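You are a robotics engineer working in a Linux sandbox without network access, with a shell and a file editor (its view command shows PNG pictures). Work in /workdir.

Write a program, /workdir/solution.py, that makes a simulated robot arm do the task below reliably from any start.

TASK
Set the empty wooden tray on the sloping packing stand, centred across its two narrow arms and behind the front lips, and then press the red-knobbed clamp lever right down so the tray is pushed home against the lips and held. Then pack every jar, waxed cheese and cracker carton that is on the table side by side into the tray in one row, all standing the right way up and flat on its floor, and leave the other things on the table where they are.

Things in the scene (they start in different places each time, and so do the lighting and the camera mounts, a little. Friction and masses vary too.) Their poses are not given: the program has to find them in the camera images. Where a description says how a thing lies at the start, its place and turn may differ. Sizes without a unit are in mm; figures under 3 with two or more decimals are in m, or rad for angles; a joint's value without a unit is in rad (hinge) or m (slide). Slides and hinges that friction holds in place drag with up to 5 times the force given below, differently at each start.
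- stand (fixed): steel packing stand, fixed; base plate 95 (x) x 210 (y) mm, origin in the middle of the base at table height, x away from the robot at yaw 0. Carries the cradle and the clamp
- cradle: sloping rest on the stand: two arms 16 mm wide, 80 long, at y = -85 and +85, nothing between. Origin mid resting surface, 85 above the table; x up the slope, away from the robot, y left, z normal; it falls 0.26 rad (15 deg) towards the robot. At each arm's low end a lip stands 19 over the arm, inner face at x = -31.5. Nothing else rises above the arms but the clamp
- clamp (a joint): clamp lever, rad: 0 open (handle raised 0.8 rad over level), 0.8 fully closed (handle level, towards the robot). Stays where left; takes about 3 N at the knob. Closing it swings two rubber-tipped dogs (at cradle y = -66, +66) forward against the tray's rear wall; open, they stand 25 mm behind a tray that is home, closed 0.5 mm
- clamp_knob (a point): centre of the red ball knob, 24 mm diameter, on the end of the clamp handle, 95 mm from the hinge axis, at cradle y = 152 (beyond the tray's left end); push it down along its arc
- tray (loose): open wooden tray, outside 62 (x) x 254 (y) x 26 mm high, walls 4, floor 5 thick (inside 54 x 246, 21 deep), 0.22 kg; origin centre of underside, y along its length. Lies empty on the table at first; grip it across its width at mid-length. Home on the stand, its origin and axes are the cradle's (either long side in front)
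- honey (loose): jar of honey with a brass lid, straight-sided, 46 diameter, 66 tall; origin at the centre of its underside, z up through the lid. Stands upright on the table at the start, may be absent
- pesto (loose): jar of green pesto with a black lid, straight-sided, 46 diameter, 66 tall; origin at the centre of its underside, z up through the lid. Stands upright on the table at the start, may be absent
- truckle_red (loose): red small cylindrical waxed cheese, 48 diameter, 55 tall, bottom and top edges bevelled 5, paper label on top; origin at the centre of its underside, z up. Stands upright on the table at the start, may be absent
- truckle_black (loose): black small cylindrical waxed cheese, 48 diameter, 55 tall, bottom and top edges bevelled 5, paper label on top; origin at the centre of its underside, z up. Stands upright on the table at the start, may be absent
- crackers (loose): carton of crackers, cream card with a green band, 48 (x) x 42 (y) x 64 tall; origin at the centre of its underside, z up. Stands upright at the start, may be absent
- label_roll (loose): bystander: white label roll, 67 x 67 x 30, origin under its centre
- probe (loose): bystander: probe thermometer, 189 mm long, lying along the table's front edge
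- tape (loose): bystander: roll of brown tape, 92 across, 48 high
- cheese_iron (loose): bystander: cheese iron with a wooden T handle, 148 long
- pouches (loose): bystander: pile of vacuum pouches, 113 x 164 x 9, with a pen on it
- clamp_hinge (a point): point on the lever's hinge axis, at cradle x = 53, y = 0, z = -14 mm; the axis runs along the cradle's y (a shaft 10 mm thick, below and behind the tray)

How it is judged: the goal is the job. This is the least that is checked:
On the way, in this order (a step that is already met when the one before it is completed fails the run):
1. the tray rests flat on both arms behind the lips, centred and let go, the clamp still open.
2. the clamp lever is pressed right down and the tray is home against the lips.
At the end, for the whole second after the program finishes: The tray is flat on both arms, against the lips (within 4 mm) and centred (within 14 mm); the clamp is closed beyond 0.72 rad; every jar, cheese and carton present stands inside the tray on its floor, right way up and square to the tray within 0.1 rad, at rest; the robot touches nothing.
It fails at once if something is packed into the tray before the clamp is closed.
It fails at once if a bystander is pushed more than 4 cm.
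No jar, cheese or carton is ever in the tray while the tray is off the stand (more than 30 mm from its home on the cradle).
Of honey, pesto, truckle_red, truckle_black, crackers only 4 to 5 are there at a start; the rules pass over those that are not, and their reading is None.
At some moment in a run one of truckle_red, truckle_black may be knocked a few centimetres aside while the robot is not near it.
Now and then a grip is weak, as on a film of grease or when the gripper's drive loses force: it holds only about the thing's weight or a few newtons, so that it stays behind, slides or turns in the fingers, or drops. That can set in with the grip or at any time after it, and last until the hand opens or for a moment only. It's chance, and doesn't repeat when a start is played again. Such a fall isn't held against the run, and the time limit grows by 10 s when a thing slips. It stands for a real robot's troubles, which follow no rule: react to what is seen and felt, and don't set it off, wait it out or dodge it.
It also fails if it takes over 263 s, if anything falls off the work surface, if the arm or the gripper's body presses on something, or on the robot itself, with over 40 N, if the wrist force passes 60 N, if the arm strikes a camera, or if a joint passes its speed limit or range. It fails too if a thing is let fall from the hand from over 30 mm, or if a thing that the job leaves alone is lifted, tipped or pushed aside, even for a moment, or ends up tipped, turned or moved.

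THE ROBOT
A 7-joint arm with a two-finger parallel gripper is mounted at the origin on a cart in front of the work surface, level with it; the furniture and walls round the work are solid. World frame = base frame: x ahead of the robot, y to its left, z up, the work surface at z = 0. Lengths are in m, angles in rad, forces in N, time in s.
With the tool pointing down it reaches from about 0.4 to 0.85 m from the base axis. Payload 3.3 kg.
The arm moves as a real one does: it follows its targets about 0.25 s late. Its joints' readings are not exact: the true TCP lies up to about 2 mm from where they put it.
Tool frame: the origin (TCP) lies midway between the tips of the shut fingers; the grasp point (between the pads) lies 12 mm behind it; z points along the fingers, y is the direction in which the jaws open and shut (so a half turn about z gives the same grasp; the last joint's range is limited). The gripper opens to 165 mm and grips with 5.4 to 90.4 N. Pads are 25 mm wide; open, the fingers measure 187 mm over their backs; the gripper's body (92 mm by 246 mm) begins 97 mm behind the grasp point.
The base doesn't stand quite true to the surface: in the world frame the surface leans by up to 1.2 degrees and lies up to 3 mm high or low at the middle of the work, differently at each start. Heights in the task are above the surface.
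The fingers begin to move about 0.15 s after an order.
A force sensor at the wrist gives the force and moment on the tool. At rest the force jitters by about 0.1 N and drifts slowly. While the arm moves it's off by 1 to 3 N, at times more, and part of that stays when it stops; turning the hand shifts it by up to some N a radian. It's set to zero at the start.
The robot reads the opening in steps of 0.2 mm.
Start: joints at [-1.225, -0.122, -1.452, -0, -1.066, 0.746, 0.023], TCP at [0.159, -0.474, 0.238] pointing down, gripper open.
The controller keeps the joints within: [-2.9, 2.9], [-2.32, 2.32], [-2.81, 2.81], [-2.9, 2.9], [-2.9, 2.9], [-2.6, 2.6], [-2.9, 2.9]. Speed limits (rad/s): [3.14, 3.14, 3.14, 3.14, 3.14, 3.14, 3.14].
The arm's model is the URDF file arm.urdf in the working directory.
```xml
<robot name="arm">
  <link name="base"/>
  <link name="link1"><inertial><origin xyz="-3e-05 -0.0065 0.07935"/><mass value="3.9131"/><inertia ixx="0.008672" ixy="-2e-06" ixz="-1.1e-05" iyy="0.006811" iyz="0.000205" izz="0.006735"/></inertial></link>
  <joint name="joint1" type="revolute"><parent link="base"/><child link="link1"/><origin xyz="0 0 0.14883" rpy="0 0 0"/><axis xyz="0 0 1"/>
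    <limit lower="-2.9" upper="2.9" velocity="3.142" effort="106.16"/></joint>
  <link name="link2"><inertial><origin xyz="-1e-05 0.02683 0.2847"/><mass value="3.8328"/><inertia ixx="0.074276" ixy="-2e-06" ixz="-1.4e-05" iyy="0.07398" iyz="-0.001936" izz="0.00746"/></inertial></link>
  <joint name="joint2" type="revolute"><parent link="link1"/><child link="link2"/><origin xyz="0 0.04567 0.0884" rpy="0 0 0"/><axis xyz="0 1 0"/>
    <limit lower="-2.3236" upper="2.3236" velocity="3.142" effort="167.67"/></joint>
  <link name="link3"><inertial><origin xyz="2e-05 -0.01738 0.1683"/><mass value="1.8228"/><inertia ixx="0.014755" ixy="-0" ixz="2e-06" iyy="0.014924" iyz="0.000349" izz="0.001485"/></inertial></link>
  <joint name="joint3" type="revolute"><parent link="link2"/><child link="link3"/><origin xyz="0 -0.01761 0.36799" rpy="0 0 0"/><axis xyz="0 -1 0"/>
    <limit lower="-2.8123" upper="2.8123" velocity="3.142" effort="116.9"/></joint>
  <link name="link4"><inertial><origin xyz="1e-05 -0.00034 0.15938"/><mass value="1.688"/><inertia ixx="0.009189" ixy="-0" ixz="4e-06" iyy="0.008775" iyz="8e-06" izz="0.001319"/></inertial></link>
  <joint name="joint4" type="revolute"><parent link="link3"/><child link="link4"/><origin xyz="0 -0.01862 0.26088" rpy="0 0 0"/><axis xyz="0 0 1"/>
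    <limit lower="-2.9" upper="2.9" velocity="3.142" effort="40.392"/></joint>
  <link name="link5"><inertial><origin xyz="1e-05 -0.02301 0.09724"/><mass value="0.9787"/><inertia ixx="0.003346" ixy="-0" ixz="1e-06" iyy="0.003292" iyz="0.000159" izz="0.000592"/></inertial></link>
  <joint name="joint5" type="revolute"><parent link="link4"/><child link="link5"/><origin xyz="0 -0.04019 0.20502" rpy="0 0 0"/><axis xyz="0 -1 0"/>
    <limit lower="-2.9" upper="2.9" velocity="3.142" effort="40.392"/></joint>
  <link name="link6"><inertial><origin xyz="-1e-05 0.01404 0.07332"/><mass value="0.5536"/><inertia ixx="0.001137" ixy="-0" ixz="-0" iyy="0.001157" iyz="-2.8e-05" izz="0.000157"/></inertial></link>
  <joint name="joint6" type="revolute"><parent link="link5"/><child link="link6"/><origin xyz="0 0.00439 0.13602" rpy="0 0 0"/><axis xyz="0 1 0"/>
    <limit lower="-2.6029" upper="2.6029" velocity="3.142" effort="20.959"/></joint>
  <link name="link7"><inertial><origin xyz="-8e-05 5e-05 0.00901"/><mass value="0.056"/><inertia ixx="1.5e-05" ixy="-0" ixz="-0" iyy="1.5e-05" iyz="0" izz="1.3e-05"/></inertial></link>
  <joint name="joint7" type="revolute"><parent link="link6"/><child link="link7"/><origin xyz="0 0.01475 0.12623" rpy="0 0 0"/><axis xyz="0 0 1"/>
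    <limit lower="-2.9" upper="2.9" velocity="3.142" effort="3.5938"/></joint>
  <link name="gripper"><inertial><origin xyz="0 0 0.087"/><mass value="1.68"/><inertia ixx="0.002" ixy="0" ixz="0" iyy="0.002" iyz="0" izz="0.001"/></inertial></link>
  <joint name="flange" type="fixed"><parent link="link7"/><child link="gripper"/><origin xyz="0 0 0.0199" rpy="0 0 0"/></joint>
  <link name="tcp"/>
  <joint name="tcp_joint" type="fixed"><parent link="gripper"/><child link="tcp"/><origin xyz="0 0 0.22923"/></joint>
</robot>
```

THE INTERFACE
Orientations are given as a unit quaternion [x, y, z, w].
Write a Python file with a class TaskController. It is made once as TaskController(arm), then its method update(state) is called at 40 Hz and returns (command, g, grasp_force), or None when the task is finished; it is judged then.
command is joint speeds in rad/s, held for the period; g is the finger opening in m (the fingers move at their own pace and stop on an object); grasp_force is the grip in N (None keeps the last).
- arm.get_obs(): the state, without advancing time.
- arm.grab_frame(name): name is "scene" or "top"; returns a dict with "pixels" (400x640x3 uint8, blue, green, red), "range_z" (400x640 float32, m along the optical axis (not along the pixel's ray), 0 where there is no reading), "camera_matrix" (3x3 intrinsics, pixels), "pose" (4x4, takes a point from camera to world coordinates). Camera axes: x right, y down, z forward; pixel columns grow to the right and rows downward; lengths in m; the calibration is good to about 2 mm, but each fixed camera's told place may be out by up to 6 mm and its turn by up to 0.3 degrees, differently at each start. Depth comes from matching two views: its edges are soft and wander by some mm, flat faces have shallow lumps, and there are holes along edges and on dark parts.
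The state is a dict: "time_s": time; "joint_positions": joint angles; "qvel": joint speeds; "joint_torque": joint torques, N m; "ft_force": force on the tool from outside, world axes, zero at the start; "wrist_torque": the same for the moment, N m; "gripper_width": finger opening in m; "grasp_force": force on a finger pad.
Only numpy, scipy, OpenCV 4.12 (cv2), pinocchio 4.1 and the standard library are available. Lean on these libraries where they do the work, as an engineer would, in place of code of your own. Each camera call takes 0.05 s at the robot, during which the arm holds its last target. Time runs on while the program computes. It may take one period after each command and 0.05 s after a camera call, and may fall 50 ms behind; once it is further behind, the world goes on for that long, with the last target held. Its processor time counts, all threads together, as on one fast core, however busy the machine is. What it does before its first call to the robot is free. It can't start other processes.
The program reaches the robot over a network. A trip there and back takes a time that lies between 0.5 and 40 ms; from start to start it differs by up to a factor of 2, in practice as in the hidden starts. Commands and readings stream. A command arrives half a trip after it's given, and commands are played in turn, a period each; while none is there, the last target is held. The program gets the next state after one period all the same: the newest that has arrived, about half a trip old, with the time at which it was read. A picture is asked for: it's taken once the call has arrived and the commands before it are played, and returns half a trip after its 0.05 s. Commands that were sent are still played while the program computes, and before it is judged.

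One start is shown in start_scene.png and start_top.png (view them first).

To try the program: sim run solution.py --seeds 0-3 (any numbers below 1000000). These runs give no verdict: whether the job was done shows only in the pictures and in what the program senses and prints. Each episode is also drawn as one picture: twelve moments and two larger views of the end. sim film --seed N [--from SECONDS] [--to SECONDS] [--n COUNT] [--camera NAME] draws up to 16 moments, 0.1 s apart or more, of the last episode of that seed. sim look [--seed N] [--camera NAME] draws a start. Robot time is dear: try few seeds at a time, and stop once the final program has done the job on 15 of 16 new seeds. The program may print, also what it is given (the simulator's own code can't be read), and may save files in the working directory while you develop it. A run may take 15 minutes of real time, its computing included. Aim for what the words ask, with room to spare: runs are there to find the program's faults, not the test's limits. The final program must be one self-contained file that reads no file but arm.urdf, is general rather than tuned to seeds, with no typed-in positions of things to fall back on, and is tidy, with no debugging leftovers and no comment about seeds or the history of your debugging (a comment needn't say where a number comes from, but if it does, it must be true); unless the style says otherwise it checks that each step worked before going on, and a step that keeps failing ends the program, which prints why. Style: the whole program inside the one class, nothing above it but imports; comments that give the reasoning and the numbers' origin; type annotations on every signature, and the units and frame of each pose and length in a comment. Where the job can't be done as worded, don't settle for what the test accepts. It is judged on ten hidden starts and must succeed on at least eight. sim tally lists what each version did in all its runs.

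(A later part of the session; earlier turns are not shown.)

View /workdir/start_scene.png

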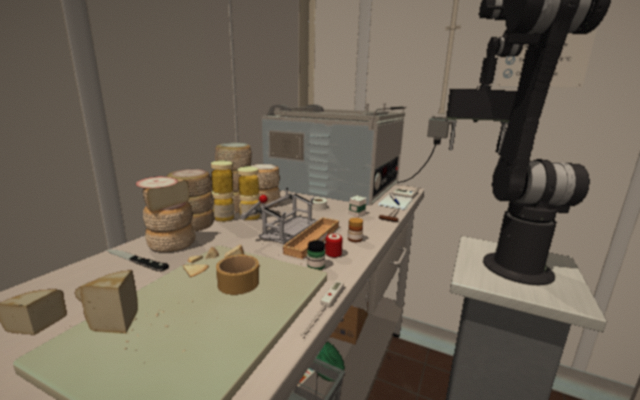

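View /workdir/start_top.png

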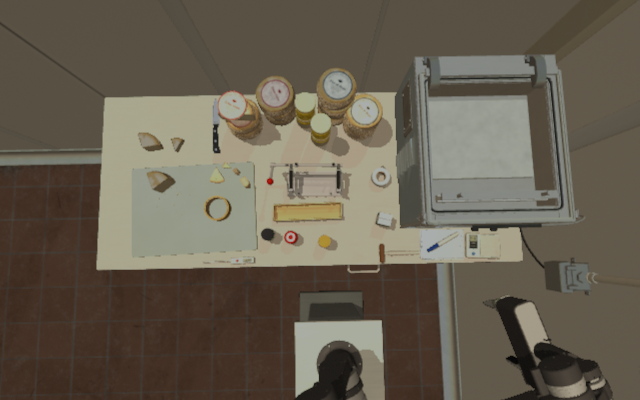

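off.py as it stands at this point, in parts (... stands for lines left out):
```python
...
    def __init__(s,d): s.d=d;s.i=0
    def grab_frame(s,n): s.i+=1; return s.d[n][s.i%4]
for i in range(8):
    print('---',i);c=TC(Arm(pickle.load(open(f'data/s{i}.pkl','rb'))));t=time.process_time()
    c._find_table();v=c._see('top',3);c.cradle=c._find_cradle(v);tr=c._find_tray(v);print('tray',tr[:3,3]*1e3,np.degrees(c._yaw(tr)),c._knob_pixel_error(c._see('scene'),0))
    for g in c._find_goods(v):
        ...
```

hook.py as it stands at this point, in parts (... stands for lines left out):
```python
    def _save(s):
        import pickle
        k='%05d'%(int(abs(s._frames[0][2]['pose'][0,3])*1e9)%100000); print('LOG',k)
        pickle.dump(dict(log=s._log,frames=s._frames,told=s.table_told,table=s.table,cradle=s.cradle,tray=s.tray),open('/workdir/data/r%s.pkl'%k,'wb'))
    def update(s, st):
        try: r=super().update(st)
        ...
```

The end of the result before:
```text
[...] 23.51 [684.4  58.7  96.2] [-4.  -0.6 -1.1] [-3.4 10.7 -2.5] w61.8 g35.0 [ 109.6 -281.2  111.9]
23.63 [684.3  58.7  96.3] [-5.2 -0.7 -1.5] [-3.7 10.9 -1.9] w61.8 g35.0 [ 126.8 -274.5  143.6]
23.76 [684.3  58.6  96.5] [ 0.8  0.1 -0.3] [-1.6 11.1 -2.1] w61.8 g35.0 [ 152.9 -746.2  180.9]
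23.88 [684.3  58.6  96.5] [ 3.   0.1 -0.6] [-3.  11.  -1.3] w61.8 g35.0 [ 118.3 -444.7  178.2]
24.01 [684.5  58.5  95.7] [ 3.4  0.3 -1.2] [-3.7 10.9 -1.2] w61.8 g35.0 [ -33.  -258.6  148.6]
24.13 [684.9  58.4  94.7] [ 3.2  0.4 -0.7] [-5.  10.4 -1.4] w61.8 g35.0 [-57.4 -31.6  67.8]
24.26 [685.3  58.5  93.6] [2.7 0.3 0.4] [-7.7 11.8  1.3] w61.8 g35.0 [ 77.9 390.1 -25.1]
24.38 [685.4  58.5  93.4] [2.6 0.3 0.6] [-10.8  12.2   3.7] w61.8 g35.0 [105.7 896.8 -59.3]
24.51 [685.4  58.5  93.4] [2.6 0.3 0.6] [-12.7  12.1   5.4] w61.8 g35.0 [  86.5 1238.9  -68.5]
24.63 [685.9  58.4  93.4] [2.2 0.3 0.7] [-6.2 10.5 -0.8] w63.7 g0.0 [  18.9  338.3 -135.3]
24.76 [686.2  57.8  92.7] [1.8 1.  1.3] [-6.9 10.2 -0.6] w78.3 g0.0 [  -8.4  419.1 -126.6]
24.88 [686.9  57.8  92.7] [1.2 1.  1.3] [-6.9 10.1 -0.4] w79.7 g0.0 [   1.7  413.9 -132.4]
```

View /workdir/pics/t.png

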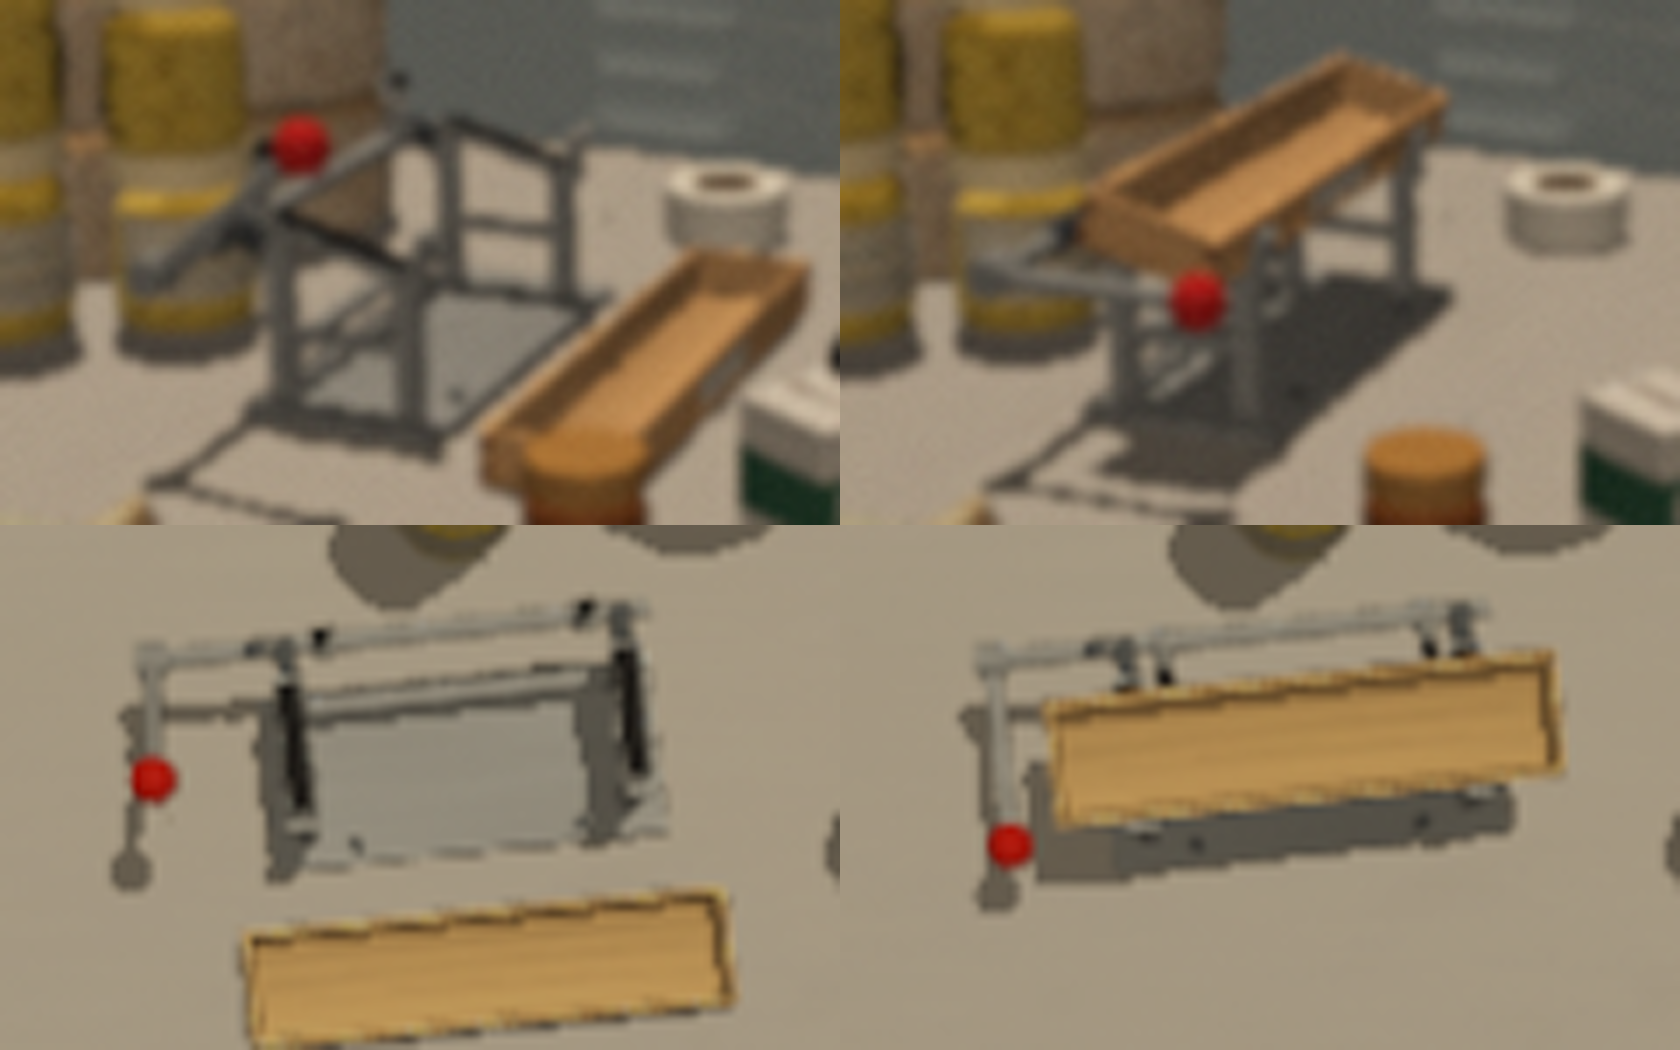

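```bash
cd /workdir; rm data/r19060.pkl; python3 - <<'E'
from ed import *
edit(('''        name: str
        pose: np.ndarray  # centre of the underside, table frame
''','''        name: str | None  # None for one that is not standing the right way up
        pose: np.ndarray  # on the table under its centre, table frame
        top: float  # height of its top over the table, m
'''),
("self.held_width = 0.0  # m across the carried thing; 0 with an empty hand","self.holding = False"),
("        self.tray = np.eye(4)\n","        self.tray = np.eye(4)\n        self.lips_x: float | None = None  # cradle x, m, at which the tray met the lips\n"),
("self.held_width and self.state","self.holding and self.state"),
("0.7 if self.held_width else","0.7 if self.holding else"),
("    TRAVEL_Z = 0.21 ","    PLAY = 0.018  # by how much the jaws open wider than a thing\n    LOOK_X = 0.31  # TCP x while looking; the table's edge is at about 0.36\n    TRAVEL_Z = 0.21 "),
("    FINGER_THICKNESS = 0.011  # (187 - 165) / 2 mm\n","    FINGER_THICKNESS = 0.011  # (187 - 165) / 2 mm\n    PAD = 0.012  # from the grasp point to the TCP\n"),
)
span("    def _job(","    def _look_pose",'''    def _job(self) -> Generator[np.ndarray, None, None]:
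        self._find_table()
        view = self._see()
        self.cradle = self._find_cradle(view)
        self.tray = self._find_tray(view)
        wanted = {good.name for good in self._find_goods(view) if good.name}
        # Draw in before swinging round, so that the hand stays over the cart
        # and away from the tall things on the table.
        start = self._target()[:3, 3]
        halfway = self._pose(yaw=np.arctan2(start[1], start[0]) / 2) @ self._look_pose()
        yield from self._move(halfway, self._look_pose())
        yield from self._calibrate()
        view = yield from self._mount_tray()
        view = yield from self._close_clamp(view)
        yield from self._pack_goods(view, wanted)
        self._say(f"done: packed {', '.join(self.packed)}")

''')
edit(("self._pose(0.31, 0.0, self.TRAVEL_Z","self._pose(self.LOOK_X, 0.0, self.TRAVEL_Z"),
('return self._see("top", 3)','return self._see()'),
("def _calibrate(self, tray: np.ndarray)","def _calibrate(self)"),("*tray[:2, 3], 0.11","*self.tray[:2, 3], 0.11"),
('self._see("top", 2)','self._see()'),("        self.tray = tray\n",""))
span("    def _mount_tray(","    # ------------------------------------------------------------------- motion",'''    # -------------------------------------------------------- the tray and clamp

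    def _mount_tray(self) -> Generator[np.ndarray, None, View]:
        for _ in range(self.TRIES):
            try:
                yield from self._carry_tray()
            except self.Slipped:
                self._say("the tray slipped from the fingers")
            yield from self._release()
            view = yield from self._look()
            self.tray = self._find_tray(view)
            # The open dogs gather the tray from up to 25 mm behind its home.
            if self._is_seated(self.tray, 0.018):
                return view
            self._say("the tray is not seated on the stand")
        raise self.Failure("could not seat the tray on the stand")

    def _carry_tray(self) -> Generator[np.ndarray, None, None]:
        """Takes the tray from wherever it lies and sets it on the arms."""
        hold = self._hold(self.TRAY_GRIP_Z)

        def at(x: float, z: float) -> np.ndarray:
            """Tool pose with the tray at (x, 0, z) m in the cradle frame."""
            return self.cradle @ self._pose(x, 0.0, z) @ hold

        grasp = self.tray @ hold
        if not (yield from self._grasp(grasp, self.TRAY[0], 0.025)):
            return
        # Rise over the goods, line up in front of the stand (the knob is only
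        # 13 mm beyond the tray's end), and come down between lips and dogs.
        lifted = self._pose(z=max(0.13 - grasp[2, 3], 0.05)) @ grasp
        yield from self._move(lifted, at(-0.07, 0.07), at(0.010, 0.055), at(0.010, 0.028))
        yield from self._settle()
        yield from self._feel(at(0.010, -0.007), 0.025, self.TOUCH)
        height = self._between(self.cradle, self._measured())[2, 3] - self.TRAY_GRIP_Z
        self._dbg('tray down', height*1e3)
        if height > 0.005:
            return  # It has shifted in the fingers: let it settle, then look.
        # Feel for the lips with the tray just clear of the arms. It is centred
        # between the jaws, so this tells where the arm will find it when home.
        yield from self._move(at(0.007, height + 0.004))
        yield from self._wait(0.5)
        touched = yield from self._feel(at(-0.012, height + 0.004), 0.01, self.TOUCH)
        x = self._between(self.cradle, self._measured())[0, 3]
        self.lips_x = x if touched else None
        self._dbg('lips', touched, x*1e3)
        yield from self._move(at(x + 0.003, height + 0.003), at(x + 0.003, height + 0.0005))
        yield from self._wait(0.3)

    def _is_seated(self, tray: np.ndarray, behind: float) -> bool:
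        """Whether `tray` is flat on the arms, centred and at most `behind` m up."""
        seen = self._between(self.cradle, tray)
        x, y, z = seen[:3, 3]
        self._dbg('tray in cradle', seen[:3,3]*1e3, np.degrees(seen[1,0]))
        flat = abs(z) < 0.001 and seen[2, 2] > 0.9999
        return bool(flat and -0.006 < x < behind and abs(y) < 0.009 and abs(seen[1, 0]) < 0.08)

    def _close_clamp(self, view: View) -> Generator[np.ndarray, None, View]:
        for _ in range(self.TRIES):
            stopped = yield from self._press_knob(self._find_clamp_angle(view))
            view = yield from self._look()
            self.tray = self._find_tray(view)
            # The stop is felt to a millimetre; the camera only has to confirm
            # that it was the lever that went down.
            if stopped and self._find_clamp_angle(view) > 0.7 and self._is_seated(self.tray, 0.006):
                self._align_with_lips()
                return view
            self._say("the tray is not clamped home")
        raise self.Failure("could not clamp the tray home")

    def _press_knob(self, angle: float) -> Generator[np.ndarray, None, bool]:
        """Presses the lever down from `angle` rad; True if its stop was felt."""
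        def on_knob(lever: float, above: float = 0.0) -> np.ndarray:
            """Tool pose `above` m over the ball, which rolls on the fingertips."""
            ball = self._pose(*self._knob(self.cradle, lever), yaw=self._yaw(self.cradle))
            rolled = self.KNOB_RADIUS * (self.CLAMP_CLOSED / 2 - lever)
            tips = self._pose(rolled, 0.0, self.KNOB_RADIUS + above, yaw=-np.pi / 2)
            return ball @ tips @ self.GRIP

        self.opening = 0.0
        yield from self._move(self._overhead(on_knob(angle)), on_knob(angle, 0.012))
        yield from self._settle()
        rest = self._force()
        yield from self._move(on_knob(angle))
        # The hinge drags with up to 15 N, which takes 22 N from above at first
        # but only 15 N with the handle level, so 20 N there is the stop. The arm
        # gives 1 mm per 5 N, hence up to 0.13 rad (12 mm) of overtravel.
        while angle < self.CLAMP_CLOSED + 0.13:
            near_stop = angle > self.CLAMP_CLOSED - 0.05
            if (self._force() - rest)[2] > (20.0 if near_stop else 32.0):
                short = self._measured()[2, 3] - on_knob(self.CLAMP_CLOSED)[2, 3]
                self._dbg('pressed', angle, self._force()-rest, short*1e3)
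                return bool(short < 0.002)
            angle += (0.1 if near_stop else 0.3) * self.DT
            yield self._solve(on_knob(angle))
        return False

    def _align_with_lips(self) -> None:
        """Trims the calibration so that the tray is seen where it was felt."""
        if self.lips_x is None:
            return
        seen = self._between(self.cradle, self.tray)
        # Held a little askew, it met one lip early; clamped, it has 1 mm of play.
        miss = self.lips_x - abs(seen[1, 0]) * self.ARM_Y + 0.0005 - seen[0, 3]
        self._dbg('miss', miss*1e3)
        if abs(miss) < 0.005:
            self.table = self.table @ self._pose(*miss * self.cradle[:3, 0])

    # ---------------------------------------------------------------- the goods

    def _pack_goods(self, view: View, wanted: set[str]) -> Generator[np.ndarray, None, None]:
        """Looks afresh before every pick, as things get knocked and dropped."""
        tries: Counter[str] = Counter()
        while True:
            goods = self._find_goods(view)
            standing = {good.name: good for good in goods if good.name}
            fallen = [good for good in goods if not good.name]
            wanted |= set(standing)
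            stray = self._check_row(view, wanted)
            waiting = [name for name in self.GOODS if name in wanted - set(self.packed)]
            if not waiting:
                break
            name = next((n for n in waiting if n in standing), waiting[0])
            # Fallen goods come last, as standing them up takes a clear table.
            if stray is not None:
                what, step = "take a misplaced good out", self._take_out(view, stray)
            elif name in standing:
                what, step = f"pack the {name}", self._pack(view, standing[name], waiting)
            elif fallen:
                what, step = f"stand the {name} up", self._stand_up(view, fallen[0], name)
            else:
                raise self.Failure(f"cannot find the {name} any more")
            tries[what] += 1
            if tries[what] > self.TRIES:
                raise self.Failure(f"could not {what}")
            self._say(what)
            try:
                yield from step
            except self.Slipped:
                self._say("it slipped from the fingers")
            yield from self._release()
            view = yield from self._look()
        if len(wanted) < 4:
            raise self.Failure(f"found only {len(wanted)} goods; there should be 4 or 5")
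        if self._find_clamp_angle(view) < 0.7:
            raise self.Failure("the clamp has come open")
        if not self._is_seated(self._fit_tray(view, self.tray, 0.012), 0.006):
            raise self.Failure("the tray has shifted on the stand")

    def _check_row(self, view: View, wanted: set[str]) -> np.ndarray | None:
        """Keeps in `packed` only what is seen standing in its place in the row.

        Returns the middle of the top (m, tray frame) of anything else in the tray.
        """
        points = self._into(self.tray, view.xyz).reshape(-1, 3)
        x, y, z = points.T
        points = points[(np.abs(x) < 0.04) & (np.abs(y) < 0.135) & (z > 0.04) & (z < 0.15)]
        placed, self.packed = self.packed, {}
        for name, y in placed.items():
            _, along, height = self.GOODS[name]
            pose = self._fit_good(view, name, self.tray @ self._pose(0.0, y, self.TRAY_FLOOR), 0.1)
            centre = self._between(self.tray, pose)[:2, 3]
            top = points[np.linalg.norm(points[:, :2] - centre, axis=1) < 0.016]
            if len(top) < 20:
                continue
            # A good caught on the 21 mm wall is 10 mm high and leans over 0.4 rad.
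            *slope, level = np.linalg.lstsq(
                np.c_[top[:, :2] - centre, np.ones(len(top))], top[:, 2], rcond=None)[0]
            upright = abs(level - self.TRAY_FLOOR - height) < 0.0065 and np.hypot(*slope) < 0.3
            rest = sum(self.GOODS[n][1] for n in wanted - set(placed))
            leaves_room = rest == 0 or centre[1] + along / 2 + rest < self.TRAY_END - 0.004
            if name == list(placed)[-1] or not upright: self._dbg('row', name, y*1e3, centre*1e3, (level-self.TRAY_FLOOR-height)*1e3, np.array(slope), 'tray', self._between(self.tray, self._fit_tray(view, self.tray, 0.004))[:2,3]*1e3)
            if upright and (leaves_room or name != list(placed)[-1]):
                self.packed[name] = centre[1]
        for name, y in self.packed.items():
            points = points[np.abs(points[:, 1] - y) > self.GOODS[name][1] / 2 + 0.004]
        if len(points) < 60:  # A good covers about 140 pixels.
            return None
        return np.r_[np.median(points[:, :2], axis=0), np.percentile(points[:, 2], 80)]

    def _pack(self, view: View, good: Good, waiting: list[str]) -> Generator[np.ndarray, None, None]:
        """Puts `good` next in the row, which grows from the tray's right end."""
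        across, along, height = self.GOODS[good.name]
        yaws = [self._yaw(good.pose)] if good.name == "crackers" else self.ANY_YAW
        pose, hold, room = self._choose_grip(
            view, good, yaws, (0.0, -0.15), self.GOOD_GRIP_Z, across)
        self._dbg('pick', good.name, pose[:2,3]*1e3, self._yaw(pose), hold[1,2], room)
        if room < 0.003:
            yield from self._shift(view, good)
            return
        if not (yield from self._grasp(pose @ hold, across, height - self.GOOD_GRIP_Z + 0.008)):
            return

        # Go in up to 8 mm clear of the neighbour and then close up, which saves
        # most of the spare length for the last good. All are y in the tray frame.
        edge = max((y + self.GOODS[name][1] / 2 for name, y in self.packed.items()),
                   default=-self.TRAY_END)
        spare = self.TRAY_END - edge - sum(self.GOODS[name][1] for name in waiting)
        entry = edge + along / 2 + min(0.008, (self.TRAY_END - edge - along) / 2)
        slot = edge + along / 2 + (0.004 if spare > 0.03 else 0.0012)
        if len(waiting) == 1 and spare < 0.03:
            slot = entry

        def at(y: float, z: float) -> np.ndarray:
            """Tool pose with the good at `y` m in the tray, `z` m over its floor."""
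            return self.tray @ self._pose(0.0, y, self.TRAY_FLOOR + z) @ hold

        # Come down plumb as far as the rim, so that a good that drops falls
        # into the tray, and from there square to the floor.
        mouth = at(entry, 0.026)
        yield from self._move(
            self._overhead(pose @ hold), self._overhead(mouth), self._pose(z=0.022) @ mouth)
        yield from self._settle()
        blocked = ((yield from self._feel(mouth, 0.04, self.BUMP))
                   or (yield from self._feel(at(entry, 0.004), 0.04, self.BUMP)))
        if not blocked:
            yield from self._move(at(slot, 0.003))
            yield from self._wait(0.15)
            yield from self._feel(at(slot, -0.005), 0.012, self.TOUCH)
        _, y, z = self._between(self.tray, self._measured() @ np.linalg.inv(hold))[:3, 3]
        self._dbg('placed', _*1e3, y*1e3, z*1e3, 'spare', spare*1e3, blocked)
        # The rim stops even a bevelled cheese 16 mm up. Anything well below that
        # is the floor, met early by a good that has slid down in the fingers.
        if z - self.TRAY_FLOOR < 0.011:
            self.packed[good.name] = y
            return
        self._say("it does not go in; setting it down to grip it afresh")
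        yield from self._move(at(entry, 0.06))
        yield from self._set_down(self._open_spot(view, good.pose), hold)

    def _shift(self, view: View, good: Good) -> Generator[np.ndarray, None, None]:
        """Moves a good that cannot be gripped squarely into the open, held anyhow."""
        width = 0.064 if good.name else 0.078  # m; the carton's diagonals
        pose, hold, room = self._choose_grip(
            view, good, self.ANY_YAW, (0.0, -0.15, -0.4, 0.4), max(0.014, good.top - 0.034), width)
        self._dbg('shift', self._yaw(pose), hold[1,2], room)
        if room < 0.0:
            raise self.Failure("there is no room for the hand round one of the goods")
        if (yield from self._grasp(pose @ hold, width, 0.045, slack=width - 0.038)):
            # Turn a carton so that it ends up with the jaws' way along y, which
            # keeps the hand's long body clear of the stand.
            turn = self._yaw(pose) - self._yaw(good.pose) - np.pi / 2
            yaw = self._jaw_yaw(turn) if good.name == "crackers" else -np.pi / 2
            yield from self._set_down(self._open_spot(view, good.pose, yaw), hold)

    def _take_out(self, view: View, top: np.ndarray) -> Generator[np.ndarray, None, None]:
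        """Returns the thing with its top at `top` (m, tray frame) to the table."""
        tips = max(self.TRAY[2] + 0.003, top[2] - 0.034)  # z, tray frame
        grasp = self.tray @ self._pose(*top[:2]) @ self._hold(tips)
        if (yield from self._grasp(grasp, 0.066, 0.045, slack=0.028)):
            yield from self._move(grasp @ self._pose(z=-0.04))
            yield from self._set_down(self._open_spot(view), self._hold(self.GOOD_GRIP_Z))

    def _stand_up(self, view: View, good: Good, name: str) -> Generator[np.ndarray, None, None]:
        """Rights a good that lies on its side (one quarter turn) or head (two).

        It is first laid in the open, along y. Gripped with the hand leaning 45
        degrees one way and put down leaning 45 degrees the other, it turns by 90.
        """
        lying = good.top < 0.0505  # 42 to 48 mm on its side, 55 mm or more on end
        heading = 0.0  # direction of its top end, rad
        if lying:
            good, heading = self._fit_lying(view, good, name)
        yaws = [heading + np.pi / 2] if lying else self.ANY_YAW
        pose, hold, room = self._choose_grip(view, good, yaws, (0.0,), 0.012, 0.048)
        self._dbg('standup', good.pose[:2,3]*1e3, good.top, heading, room)
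        # Close to the stand it may be up on the base plate, which falsifies `top`.
        if room < 0.003 or self._into(self.cradle, good.pose[:3, 3])[0] > -0.1:
            yield from self._shift(view, good)
            return
        leans = (-np.pi / 4, np.pi / 4)  # towards +y, towards -y
        spot = self._open_spot(view, good.pose, 0.0, leans)
        if not (yield from self._grasp(pose @ hold, 0.048, good.top, slack=0.009)):
            return
        yield from self._set_down(spot, hold)
        first, last = leans if np.sin(heading - self._yaw(pose)) > 0 else leans[::-1]
        for _ in range(1 if lying else 2):
            yield from self._release()
            # A grasp point 27 mm up leaves 9 mm under the leaning fingers' corner;
            # at 60 mm the good's 41 mm half diagonal swings clear of the table.
            yield from self._move(spot @ self._hold(0.015, first))
            yield from self._wait(0.4)
            if not (yield from self._close(0.048, 0.009)):
                break
            yield from self._move(spot @ self._hold(0.048, first), spot @ self._hold(0.048, last))
            yield from self._settle()
            yield from self._feel(spot @ self._hold(0.008, last), 0.025, self.TOUCH)
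        yield from self._release()
        yield from self._move(self._pose(z=0.07) @ self._target(), spot @ self._hold(0.13))

    # ---------------------------------------------------------------- the hand

    def _hold(self, height: float, lean: float = 0.0) -> np.ndarray:
        """Tool pose in a thing's frame: tips `height` m up, then tipped by `lean`
        rad about the line through the pads."""
        pads = self._pose(z=height + self.PAD, roll=lean)
        return pads @ self._pose(z=-self.PAD) @ self.GRIP

    @staticmethod
    def _jaw_yaw(yaw: float) -> float:
        """The one of `yaw` + k pi that keeps the last joint well within range."""
        return (yaw + 2.5) % np.pi - 2.5

    def _choose_grip(self, view: View, good: Good, yaws: Iterable[float], leans: Iterable[float],
                     height: float, width: float) -> tuple[np.ndarray, np.ndarray, float]:
        """The plainest grip that has 12 mm of room, or else the roomiest.

        `height` (of the tips) and `width` are in m. Returns the good's pose with
        x along the jaws, the tool pose in that frame, and the room in m.
        """
        points = self._obstacles(view, good.pose)
        options = []
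        for yaw, lean in product(map(self._jaw_yaw, yaws), leans):
            pose, hold = self._pose(*good.pose[:3, 3], yaw=yaw), self._hold(height, lean)
            room = self._room(points, pose @ hold, width + self.PLAY)
            merit = min(room, 0.012) - 0.002 * abs(yaw) - 0.005 * abs(lean)
            options.append((merit, pose, hold, room))
        return max(options, key=lambda option: option[0])[1:]

    def _open_spot(self, view: View, moved: np.ndarray | None = None, yaw: float = -np.pi / 2,
                   leans: Iterable[float] = (0.0,)) -> np.ndarray:
        """A pose at `yaw` on bare table before the stand, roomy at each of `leans`.

        `moved` is the pose that the thing to be put there has in `view`.
        """
        points = self._obstacles(view, moved)
        options = []
        # The grid (m from the cradle) spans the ground that tray and goods vacate.
        for dx, dy in product(np.arange(-0.22, -0.11, 0.02), np.arange(-0.12, 0.21, 0.02)):
            spot = self._pose(*self.cradle[:2, 3] + [dx, dy], yaw=yaw)
            free = np.linalg.norm(points[:, :2] - spot[:2, 3], axis=1).min() - 0.04
            if free > 0:
                room = min(self._room(points, spot @ self._hold(0.015, lean), 0.08) for lean in leans)
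                options.append((min(free, room), spot))
        room, spot = max(options, key=lambda option: option[0], default=(0.0, None))
        self._dbg('spot', room, spot[:2,3])
        if room < 0.003:
            raise self.Failure("there is no free place on the table to set a good down")
        return spot

    def _obstacles(self, view: View, ignored: np.ndarray | None) -> np.ndarray:
        """Points on all that stands on the table, but the good at pose `ignored`."""
        x, y, z = np.moveaxis(view.xyz, 2, 0)
        # The hand, drawn back to look, reaches 63 mm ahead of its TCP.
        points = view.xyz[(z > 0.012) & (x > self.LOOK_X + 0.075) & (np.hypot(x, y) < 0.9)]
        if ignored is None:
            return points
        own = np.linalg.norm(points[:, :2] - ignored[:2, 3], axis=1) < 0.043
        return points[~own | (points[:, 2] > 0.075)]

    def _room(self, points: np.ndarray, tool: np.ndarray, opening: float) -> float:
        """Least distance, m, from the hand at `tool` to the columns under `points`."""
        def distance(frame: np.ndarray, low: tuple, high: tuple) -> float:
            """To the box with corners `low` and `high`, m, in `frame`."""
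            corners = self._outof(frame, np.array(list(product(*zip(low, high)))))
            least, most = corners.min(axis=0), corners.max(axis=0)
            near = points[np.all((points > least - 0.05) & (points < most + [0.05, 0.05, 2]), axis=1)]
            near = np.vstack([np.minimum(near, [np.inf, np.inf, z])
                              for z in np.linspace(least[2], most[2], 5)])
            local = self._into(frame, near)
            return float(np.maximum(low - local, local - high).max(axis=1).min(initial=0.05))

        # Joint 6 is 375 mm behind the TCP (URDF). In the camera images its motor
        # sticks out 100 mm to the arm's right, as high up as the vacuum packer.
        wrist = tool @ self._pose(z=-0.375)
        left = np.cross(wrist[:3, 3] * [1, 1, 0], tool[:3, 2])
        left /= np.linalg.norm(left)
        wrist[:3, :3] = np.c_[np.cross(tool[:3, 2], left), left, -tool[:3, 2]]
        back = opening / 2 + self.FINGER_THICKNESS
        return min(distance(tool, (-0.014, -back, -0.107), (0.014, back, 0.0)),
                   distance(tool, *self.BODY) - 0.005,
                   distance(wrist, (-0.04, -0.105, -0.04), (0.04, 0.04, 0.04)) - 0.005)

    def _grasp(self, tool: np.ndarray, width: float, depth: float,
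               slack: float = 0.003) -> Generator[np.ndarray, None, bool]:
        """Grips a thing `width` +- `slack` m wide at `tool`, feeling the last `depth` m."""
        self.opening = width + self.PLAY
        ready = tool @ self._pose(z=-depth)
        here = self._target()
        above = self._pose(z=max(0.0, here[2, 3] - ready[2, 3])) @ ready
        # Turn the hand early on: its room is only known as it will stand.
        turned = self._pose(*0.6 * (here - above)[:3, 3]) @ above
        yield from self._move(turned, above, ready)
        yield from self._settle()
        if (yield from self._feel(tool, 0.045, self.BUMP)):
            self._say("the fingers met something on the way down")
            return False
        return (yield from self._close(width, slack))

    def _close(self, width: float, slack: float) -> Generator[np.ndarray, None, bool]:
        """Shuts the jaws; True if they firmly hold `width` +- `slack` m."""
        self.opening = 0.0
        yield from self._wait(0.7)  # 0.15 s to start, the rest to square the thing up
        found, force = self.state["gripper_width"], self.state["grasp_force"]
        self.holding = abs(found - width) < slack and force > self.GRIP_FORCE / 2
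        if not self.holding:
            self._say(f"poor grip: {found * 1e3:.0f} mm wide, {force:.0f} N")
        return self.holding

    def _set_down(self, spot: np.ndarray, hold: np.ndarray) -> Generator[np.ndarray, None, None]:
        """Lowers the good in hand at `spot` until it meets the table.

        `hold` is the tool pose in its frame, but it may hang 35 mm lower by now.
        """
        yield from self._move(self._overhead(self._target()), self._overhead(spot @ hold),
                              spot @ self._pose(z=0.035) @ hold)
        yield from self._settle()
        yield from self._feel(spot @ self._pose(z=0.007 - hold[2, 3]) @ hold, 0.025, self.TOUCH)

    def _release(self) -> Generator[np.ndarray, None, None]:
        """Opens shut jaws just enough to come away without brushing a neighbour."""
        self.holding = False
        if self.opening == 0.0:
            self.opening = self.state["gripper_width"] + self.PLAY
            yield from self._wait(0.5)

''')
edit(("from typing import Any, Generator, NamedTuple","from itertools import product\nfrom typing import Any, Generator, Iterable, NamedTuple"),
("    GRIP_FORCE =","    ANY_YAW = np.arange(-1.5, 1.6, 0.15)  # rad; the jaws' ways to try on a round thing\n    GRIP_FORCE ="),
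("return self._pose(z=self.TRAVEL_Z - tool[2, 3]) @ tool","return self._pose(z=max(0.0, self.TRAVEL_Z - tool[2, 3])) @ tool"),
('''    def _see(self, camera: str, count: int = 1) -> View:
        """The mean of `count` frames, which thins the depth's noise and holes."""
        frames = [self.arm.grab_frame(camera) for _ in range(count)]''','''    def _see(self) -> View:
        """The top camera's view; three frames thin the depth's noise and holes."""
        frames = [self.arm.grab_frame("top") for _ in range(3)]'''),
('self._see("top").xyz','self._see().xyz'))
span("    def _knob_pixel_error","    def _find_cradle",'''    def _find_clamp_angle(self, view: View) -> float:
        """The lever's angle, rad, from the knob's place in the image and its height."""
        angles = np.arange(0.0, self.CLAMP_CLOSED + 0.005, 0.01)
        arc = np.array([self._knob(self.cradle, angle) for angle in angles])
        for pixel, top in self._red_spots(view):
            # A pixel and 3 mm of depth are about equally sure.
            aside = np.linalg.norm(self._project(view, arc) - pixel, axis=1)
            misses = np.hypot(aside, (arc[:, 2] + self.KNOB_RADIUS - top) / 0.003)
            if aside.min() < 3:
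                self._dbg('clamp', angles[misses.argmin()], angles[aside.argmin()], top*1e3)
                return float(angles[misses.argmin()])
        raise self.Failure("cannot find the clamp's knob")

''')
span("    def _red_spots","    @staticmethod\n    def _patches",'''    def _red_spots(self, view: View) -> list[tuple[np.ndarray, float]]:
        """Centre (pixels) and height of the top (m) of each knob-sized red patch."""
        blue, green, red = cv2.split(view.colour)
        redness = np.maximum(red - np.maximum(green, blue), 0)
        spots = []
        for patch in self._patches((red > 1.7 * green) & (redness > 0.25), 12, 80):
            heights = view.xyz[patch & np.isfinite(view.xyz[..., 2])][:, 2]
            if len(heights):
                # Weighing in the blurred rim puts the centre within a pixel's fraction.
                rim = cv2.dilate(patch.astype(np.uint8), None)
                m = cv2.moments(rim * np.clip(redness / redness[patch].max() - 0.3, 0, 0.4))
                centre = np.array([m["m10"], m["m01"]]) / m["m00"]
                spots.append((centre, float(np.percentile(heights, 90))))
        return spots

''')
span("    def _find_cradle","    def _find_plate",'''    def _find_cradle(self, view: View) -> np.ndarray:
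        """Swings arms and shaft about the raised knob until they match the depth."""
        level = self._pose(z=self.CRADLE_HEIGHT, pitch=-self.SLOPE)
        offset = self._knob(level, 0.05)  # The lever starts a little short of fully open.
        z = view.xyz[..., 2]
        points = view.xyz[self._in_reach(view.xyz) & (z > 0.07) & (z < 0.11)]
        best, cradle = 0.0, level
        for pixel, top in self._red_spots(view):
            if abs(top - offset[2] - self.KNOB_RADIUS) > 0.03:
                continue
            knob = self._hit(view, pixel, self._pose(z=offset[2]))
            for yaw in np.arange(-0.8, 0.8, 0.01):
                pose = self._pose(*knob[:2], yaw=yaw) @ self._pose(*-offset[:2]) @ level
                x, y, _ = self._into(pose, points).T
                to_arm = np.hypot(np.maximum(np.abs(x) - 0.04, 0), np.abs(y) - self.ARM_Y)
                to_shaft = np.hypot(x - self.HINGE[0], np.maximum(np.abs(y) - self.HINGE[1], 0))
                score = np.exp(-(np.minimum(to_arm, to_shaft) / 0.008) ** 2).sum()
                if score > best:
                    best, cradle = score, pose
        if best < 80:  # The stand scores about 180.
            raise self.Failure("cannot find the stand")
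        # Refine on the arms' black facings, 68 x 14 mm in the images. Clipping
        # at a shadow's brightness keeps the shadows' edges out of it.
        edge, normals = self._outline(0.068, 0.014)
        edge = np.vstack([edge + [0.004, side * self.ARM_Y, 0] for side in (-1, 1)])
        darkness = -np.minimum(view.colour.mean(axis=2), 0.6)
        return self._fit_edges(view, darkness, cradle, edge, np.vstack([normals] * 2), 0.008, 0.06)

    @staticmethod
    def _woodness(view: View) -> np.ndarray:
        """Red against blue: 0 on table and steel, 0.15 or more on the tray."""
        blue, _, red = cv2.split(view.colour)
        return (red - blue) / (red + blue + 0.05)

    def _find_tray(self, view: View) -> np.ndarray:
        """The empty tray's pose, x away from the robot, from its patch of wood colour."""
        wood = np.where(view.xyz[..., 2] > 0.17, 0, self._woodness(view))
        # Pale light calls for a low threshold, tinted shadows for a high one.
        for patch in (p for least in (0.11, 0.16, 0.07) for p in self._patches(wood > least, 700, 2200)):
            inner = cv2.erode(patch.astype(np.uint8), np.ones((9, 9))) > 0
            floor = view.xyz[inner & self._in_reach(view.xyz)]
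            if len(floor) < 200:
                continue
            plane = self._fit_plane(floor) @ self._pose(z=-self.TRAY_FLOOR)
            # A tray that lies on the table or the arms takes their plane, which
            # is known better than the lumpy depth tells it. On a lip it is 19 mm up.
            underside = self._outof(plane, self._into(plane, floor) * [1, 1, 0])
            for support in (np.eye(4), self.cradle):
                heights = self._into(support, underside)[:, 2]
                if heights.min() > -0.009 and heights.max() < 0.005:
                    plane = support
            rim = plane @ self._pose(z=0.02)
            flat = self._into(rim, self._hit(view, np.argwhere(patch)[:, ::-1], rim))
            (x, y), sides, degrees = cv2.minAreaRect(flat[:, :2].astype(np.float32))
            if abs(max(sides) - self.TRAY[1]) < 0.025 and abs(min(sides) - self.TRAY[0]) < 0.02:
                yaw = np.radians((degrees + 90 * (sides[0] > sides[1]) + 90) % 180 - 90)
                return self._fit_tray(view, plane @ self._pose(x, y, yaw=yaw), 0.005)
        raise self.Failure("cannot find the tray")

    def _fit_tray(self, view: View, pose: np.ndarray, reach: float) -> np.ndarray:
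        """Refines the tray's `pose`, by up to `reach` m, on its outline."""
        edge, normals = self._outline(*self.TRAY[:2])
        # A wall that faces the camera is outlined by its foot, not its rim.
        facing = ((self._into(pose, view.eye[:3, 3]) - edge) * normals).sum(axis=1) > 0
        edge[:, 2] = np.where(facing, 0.0, self.TRAY[2])
        return self._fit_edges(view, self._woodness(view), pose, edge, normals, reach, 0.03)

''')
edit(("edge[sides], normals[sides], 0.003, 0.0)[0]","edge[sides], normals[sides], 0.006, 0.0)"))
span("    def _find_goods","    @staticmethod\n    def _outline",'''    def _find_goods(self, view: View) -> list[Good]:
        """The goods on the table: solid lumps 36 to 78 mm high with bare table round them.

        The distance transform parts goods that touch and passes over rings and bars.
        """
        z = view.xyz[..., 2]
        mask = self._in_reach(view.xyz) & (z > 0.036) & (z < 0.078)
        mask = cv2.morphologyEx(mask.astype(np.uint8), cv2.MORPH_CLOSE, np.ones((3, 3)))
        pixel = (view.eye[2, 3] - 0.06) / view.matrix[0, 0]  # m, at the goods' tops
        radius = cv2.GaussianBlur(cv2.distanceTransform(mask, cv2.DIST_L2, 5) * pixel, (5, 5), 0)
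        low = np.abs(z) < 0.078
        points, colours = view.xyz[low], view.colour[low]
        goods = []
        while radius.max() > 0.012:
            row, column = np.unravel_index(radius.argmax(), radius.shape)
            cv2.circle(radius, (int(column), int(row)), round(0.036 / pixel), 0, -1)
            centre = self._hit(view, np.array([column, row]), self._pose(z=0.055))[:2]
            for _ in range(2):
                distance = np.linalg.norm(points[:, :2] - centre, axis=1)
                centre = points[(distance < 0.03) & (points[:, 2] > 0.036), :2].mean(axis=0)
            around = points[(distance > 0.04) & (distance < 0.055), 2]
            middle = distance < 0.014
            # The ring holds some 330 pixels, the middle 45.
            if np.sum(np.abs(around) < 0.012) < 90 or middle.sum() < 15:
                continue
            top = float(np.median(points[middle, 2]))
            rim = (distance > 0.017) & (distance < 0.022) & (points[:, 2] > 0.036)
            name = self._name_good(top, np.median(colours[middle], axis=0),
                                   np.percentile(colours[rim], 35, axis=0))
            pose = self._pose(*centre)
            if name:
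                pose = self._fit_good(view, name, pose, np.pi / 2)
            if not name or self.state.get('time_s', 0) < 1: self._dbg('  good', name, pose[:2,3]*1e3, top*1e3, np.median(colours[middle], axis=0), np.percentile(colours[rim], 35, axis=0))
            goods.append(self.Good(name, pose, top))
        return goods

    @staticmethod
    def _name_good(top: float, middle: np.ndarray, rim: np.ndarray) -> str | None:
        """Which upright good has this top: its height, m, and BGR in middle and rim."""
        blue, green, red = middle
        if top > 0.048 and blue > 0.65 and rim[1] < 0.68 * green:  # a label in a ring of wax
            return "truckle_red" if rim[2] > 1.4 * rim[1] else "truckle_black"
        if not 0.059 < top < 0.072:
            return None
        if red > 1.4 * blue:  # brass, unless it is the jar's amber foot
            return "honey" if green > 0.68 * red else None
        if green < 0.72:  # black, unless it is the jar's green foot
            return "pesto" if green < 1.3 * red else None
        return "crackers"

    def _fit_good(self, view: View, name: str, pose: np.ndarray, turn: float) -> np.ndarray:
        """Refines an upright good's `pose` on its top; a carton's by up to `turn` rad."""
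        across, along, height = self.GOODS[name]
        image = view.colour
        if name == "crackers":
            edge, normals = self._outline(across, along)
        else:
            angles = np.linspace(0, 2 * np.pi, 48, endpoint=False)
            normals = np.c_[np.cos(angles), np.sin(angles), np.zeros(48)]
            edge, turn = normals * across / 2, 0.0
        if name.startswith("truckle"):
            # The label, 31 mm across in the images, is crisper than the bevel.
            edge, image = normals * 0.0155, view.colour[..., 1].copy()
        return self._fit_edges(view, image, pose, edge + [0, 0, height], normals, 0.006, turn)

    def _fit_lying(self, view: View, good: Good, name: str) -> tuple[Good, float]:
        """A good on its side, placed exactly, and the way its top end points, rad."""
        across, _, length = self.GOODS[name]
        local = self._into(good.pose, view.xyz)
        near = np.hypot(local[..., 0], local[..., 1]) < 0.042
        ridge = local[near & (local[..., 2] > good.top - 0.006)][:, :2]
        axis = np.linalg.eigh(np.cov(ridge.T))[1][:, 1]
        pose = good.pose @ self._pose(*ridge.mean(axis=0), yaw=np.arctan2(axis[1], axis[0]))
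        edge, normals = self._outline(length, across)
        pose = self._fit_edges(view, view.colour, pose, edge + [0, 0, 0.035], normals, 0.005, 0.2)
        # Colours along its length tell the ends apart: a jar's pale label and the
        # carton's dark band both sit low. A cheese looks the same both ways; if
        # the guess is wrong it shows no label once on end, and is turned again.
        grid = np.array(list(product(np.linspace(-0.027, 0.027, 28), (-0.014, 0.0, 0.014), [good.top])))
        pixels = self._project(view, self._outof(pose, grid)).astype(np.float32)
        blue = cv2.remap(view.colour, pixels[None], None, cv2.INTER_LINEAR)[0, :, 0]
        paler_ahead = blue @ grid[:, 0] > 0
        self._dbg('lying', blue.reshape(28,3).mean(axis=1), blue @ grid[:, 0])
        heading = self._yaw(pose) + (0.0 if paler_ahead == (name == "crackers") else np.pi)
        return good._replace(pose=self._pose(*pose[:2, 3])), heading

''')
edit(("turn: float) -> tuple[np.ndarray, float]:","turn: float) -> np.ndarray:"),("score, yaw, index = max(results)","_, yaw, index = max(results)"),("return pose, float(score)","return pose"))
E
cat > off.py <<'E'
import pickle,numpy as np,time,sys
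from solution import TaskController as TC
class Arm:
    def __init__(s,d): s.d=d;s.i=0
    def grab_frame(s,n): s.i+=1; return s.d[n][s.i%4]
for i in range(8):
    print('---',i);c=TC(Arm(pickle.load(open(f'data/s{i}.pkl','rb'))));t=time.process_time()
    c._find_table();v=c._see();c.cradle=c._find_cradle(v);c.tray=tr=c._find_tray(v);print('tray',tr[:3,3]*1e3,np.degrees(c._yaw(tr)),c.cradle[:2,3],np.degrees(c._yaw(c.cradle)));c._find_clamp_angle(v)
    for g in c._find_goods(v):
        p,h,r=c._choose_grip(v,g,[c._yaw(g.pose)] if g.name=='crackers' else c.ANY_YAW,(0,-.15),.03,.048);print(g.name,round(c._yaw(p),2),round(h[1,2],2),round(r*1e3,1),end=' | ')
    print(time.process_time()-t)
E
OMP_NUM_THREADS=1 python3 off.py
cat > hook.py <<'E'


_Base = TaskController
class TaskController(_Base):
    def __init__(s, arm):
        s._log=[]; s._views=[]
        super().__init__(arm)
    def _dbg(self, *a):
        np.set_printoptions(precision=2, suppress=True, linewidth=250)
        print('%.1f' % self.state.get('time_s', 0), *[('%.3f' % x if isinstance(x, (float, np.floating)) else x) for x in a])
    def _see(s):
        v=super()._see(); s._views.append((s.state['time_s'],v.colour[80:300,190:450].astype('f2'),v.xyz[80:300,190:450].astype('f4'),v.eye,v.matrix)); return v
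    def _save(s):
        import pickle
        k='%05d'%(int(abs(s._views[0][3][0,3])*1e9)%100000); print('LOG',k)
        pickle.dump(dict(log=s._log,views=s._views,told=s.table_told,table=s.table,cradle=s.cradle,tray=s.tray,packed=s.packed,scene=s.arm.grab_frame('scene')),open('/workdir/data/r%s.pkl'%k,'wb'))
    def update(s, st):
        try: r=super().update(st)
        except Exception:
            s._save(); raise
        if r is None or (st['time_s']>258 and len(s._log)%200==0): s._save()
        weak=s.holding and st['grasp_force']<17
        if weak and not getattr(s,'_w',0): s._dbg('WEAK',st['grasp_force'],st['gripper_width'],s._measured()[:3,3]*1e3)
        s._w=weak
        s._log.append(np.r_[st['time_s'],s._measured()[:3,3],s._target()[:3,3],st['ft_force'],st['gripper_width'],st['grasp_force'],s.opening,st['joint_positions'],st['wrist_torque']])
        return r
E
```

```text
--- 0
tray [566.95522988 106.26854445   0.        ] -4.137233651011588 [0.67166871 0.0695651 ] -6.1367504518558444
0.0 clamp 0.100 0.060 155.674
0.0   good truckle_red [464.83  71.81] 56.027 [0.94 1.   1.16] [0.25 0.29 0.93]
0.0   good pesto [474.1  246.26] 65.144 [0.29 0.27 0.27] [0.27 0.27 0.26]
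0.0   good crackers [ 508.73 -155.57] 63.452 [1.15 1.2  1.18] [1.15 1.19 1.18]
0.0   good honey [473.61 146.38] 62.508 [0.49 1.05 1.21] [0.48 0.9  1.  ]
0.0   good truckle_black [476.63 -36.69] 55.648 [1.04 1.09 1.07] [0.28 0.28 0.28]
0.0   good None [ 408.11 -696.92] 44.381 [0.71 0.7  0.69] [0.71 0.7  0.69]
truckle_red -0.0 0.0 23.9 | pesto -0.0 0.0 28.7 | crackers -1.29 -0.15 -37.4 | honey -0.0 0.0 18.5 | truckle_black -0.0 0.0 11.9 | None 0.6 -0.15 -37.3 | 2.409182071
--- 1
tray [578.67  46.34   0.  ] 4.493244171142579 [0.69 0.06] 5.141414718715677
0.0 clamp 0.110 0.040 153.350
0.0   good crackers [451.83 167.69] 61.403 [1.14 1.13 1.12] [1.07 1.06 1.06]
0.0   good honey [507.42 250.57] 66.732 [0.37 0.83 1.04] [0.35 0.65 0.8 ]
0.0   good truckle_red [441.16 -23.66] 54.307 [0.92 0.93 1.12] [0.29 0.34 1.02]
0.0   good pesto [ 482.69 -133.8 ] 64.582 [0.22 0.21 0.21] [0.22 0.21 0.2 ]
0.0   good truckle_black [459.26  77.99] 56.067 [0.96 0.96 0.96] [0.28 0.28 0.29]
0.0   good None [ 408.68 -691.49] 42.783 [0.52 0.53 0.52] [0.51 0.51 0.51]
crackers -0.43 0.0 35.7 | honey -0.0 0.0 13.0 | truckle_red -0.0 0.0 45.0 | pesto -0.0 -0.15 21.7 | truckle_black -0.0 0.0 36.3 | None 0.6 -0.15 -39.9 | 2.6141273070000004
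--- 2
tray [564.91 123.7    0.  ] -7.766712105601433 [0.67 0.1 ] -4.433081186775848
0.0 clamp 0.110 0.040 153.114
0.0   good truckle_red [451.25 107.54] 55.160 [0.86 0.88 1.05] [0.25 0.27 0.9 ]
0.0   good crackers [465.95 -43.74] 60.768 [1.09 1.09 1.07] [1.07 1.07 1.05]
0.0   good truckle_black [ 528.4  -133.96] 52.449 [0.87 0.88 0.86] [0.17 0.16 0.16]
0.0   good honey [450.59 202.9 ] 64.047 [0.47 1.04 1.14] [0.4  0.88 0.98]
0.0   good None [ 414.48 -691.54] 42.378 [0.69 0.68 0.68] [0.61 0.61 0.6 ]
truckle_red -0.0 0.0 32.1 | crackers -0.61 0.0 34.3 | truckle_black -0.0 -0.15 17.5 | honey -0.0 0.0 42.0 | None 0.6 -0.15 -39.6 | 1.956209750000001
--- 3
tray [563.65  15.95   0.  ] -1.6517257690429685 [0.67 0.02] 0.4071725005476819
0.0 clamp 0.100 0.040 155.107
0.0   good crackers [437.56 187.26] 63.965 [1.17 1.22 1.18] [1.17 1.21 1.17]
0.0   good honey [ 496.67 -157.02] 64.162 [0.43 0.94 1.12] [0.35 0.76 0.92]
0.0   good truckle_red [428.93 107.86] 55.261 [0.96 1.01 1.15] [0.35 0.38 1.04]
0.0   good truckle_black [432.99 -16.94] 53.983 [1.01 1.05 1.02] [0.41 0.39 0.39]
0.0   good pesto [501.86 235.26] 65.669 [0.45 0.43 0.43] [0.38 0.39 0.37]
0.0   good None [ 406.49 -702.14] 42.004 [0.55 0.55 0.55] [0.51 0.51 0.51]
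crackers -1.43 0.0 9.4 | honey -0.0 -0.15 13.9 | truckle_red -0.0 0.0 38.8 | truckle_black -0.0 0.0 45.0 | pesto -0.3 0.0 14.6 | None 0.6 -0.15 -33.8 | 1.8455052620000014
--- 4
tray [561.79  27.24   0.  ] -7.290965950816275 [0.67 0.02] -4.433081186775848
0.0 clamp 0.110 0.030 152.027
0.0   good crackers [ 504.65 -157.87] 63.161 [1.16 1.02 1.  ] [1.1  0.99 0.97]
0.0   good pesto [483.05 250.68] 64.345 [0.27 0.25 0.27] [0.26 0.26 0.26]
0.0   good truckle_black [441.66 -20.7 ] 54.867 [0.94 0.84 0.82] [0.3  0.3  0.31]
0.0   good truckle_red [468.78 174.09] 53.569 [0.98 0.87 1.  ] [0.23 0.26 0.91]
0.0   good honey [443.89  63.69] 64.392 [0.43 0.97 1.  ] [0.44 0.89 0.94]
0.0   good None [ 398.27 -697.68] 41.041 [0.41 0.42 0.44] [0.4  0.4  0.43]
crackers -0.67 -0.15 -12.8 | pesto -0.0 0.0 30.4 | truckle_black -0.0 0.0 37.2 | truckle_red -0.0 0.0 27.3 | honey -0.0 0.0 41.8 | None 0.6 -0.15 -40.2 | 2.1554520219999986
--- 5
tray [559.47  45.45   0.  ] -5.67140181130052 [0.67 0.05] -2.4424123547939622
0.0 clamp 0.140 0.050 150.234
0.0   good truckle_red [439.95 -94.02] 51.988 [0.94 0.88 1.  ] [0.35 0.37 0.94]
0.0   good crackers [426.85 127.4 ] 63.464 [1.09 1.03 1.  ] [1.08 1.01 0.98]
0.0   good pesto [436.66  43.57] 64.796 [0.38 0.36 0.39] [0.38 0.37 0.39]
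0.0   good truckle_black [ 510.06 -148.08] 54.143 [0.96 0.9  0.86] [0.37 0.35 0.36]
0.0   good honey [460.99 199.04] 65.426 [0.46 1.03 1.  ] [0.43 0.95 0.96]
0.0   good None [ 408.52 -695.41] 37.851 [0.36 0.36 0.39] [0.35 0.36 0.39]
0.0   good None [ 446.27 -699.03] 44.235 [0.36 0.36 0.39] [0.36 0.36 0.39]
truckle_red -0.0 0.0 20.3 | crackers -2.23 0.0 15.0 | pesto -0.0 0.0 39.0 | truckle_black -0.0 -0.15 15.5 | honey -0.0 0.0 29.1 | None 0.6 -0.15 -41.3 | None -0.0 0.0 -52.0 | 3.1921399719999997
--- 6
tray [575.63   5.72   0.  ] -2.3157233360701817 [ 0.68 -0.01] -1.1611210277233832
0.0 clamp 0.100 0.030 153.552
0.0   good crackers [437.8  -21.49] 63.949 [1.05 1.04 1.  ] [1.04 1.04 1.  ]
0.0   good truckle_red [489.97 202.7 ] 56.479 [0.9  0.91 1.01] [0.35 0.38 0.91]
0.0   good honey [490.65  80.54] 62.236 [0.52 0.98 1.01] [0.51 0.84 0.9 ]
0.0   good truckle_black [ 483.7  -103.64] 54.607 [0.87 0.86 0.84] [0.37 0.36 0.38]
0.0   good None [ 406.42 -698.88] 41.578 [0.46 0.46 0.46] [0.4  0.41 0.41]
crackers -1.61 0.0 19.0 | truckle_red -0.0 0.0 43.9 | honey -0.0 0.0 13.8 | truckle_black -0.15 0.0 12.6 | None 0.6 -0.15 -34.7 | 1.7283028750000007
--- 7
tray [578.56  65.82   0.  ] -1.0650230585797802 [0.69 0.04] -3.015370149924786
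0.0 clamp 0.060 0.020 158.152
0.0   good honey [425.42 149.42] 65.472 [0.5  1.09 1.04] [0.49 0.96 0.94]
0.0   good pesto [529.97 244.43] 64.087 [0.33 0.3  0.31] [0.3  0.29 0.28]
0.0   good crackers [486.57  54.26] 64.097 [1.22 1.11 1.04] [1.18 1.08 1.  ]
0.0   good truckle_black [ 511.19 -142.5 ] 54.508 [0.99 0.92 0.86] [0.26 0.26 0.26]
0.0   good truckle_red [494.23 -40.36] 52.808 [1.03 0.95 1.04] [0.28 0.3  0.97]
0.0   good None [ 416.7  -698.08] 42.105 [0.42 0.42 0.41] [0.42 0.42 0.41]
honey -0.0 0.0 45.0 | pesto -0.0 0.0 16.2 | crackers -1.19 0.0 24.7 | truckle_black -0.0 -0.15 21.1 | truckle_red -0.0 0.0 16.1 | None 0.6 -0.15 -38.1 | 1.9374490549999983
```

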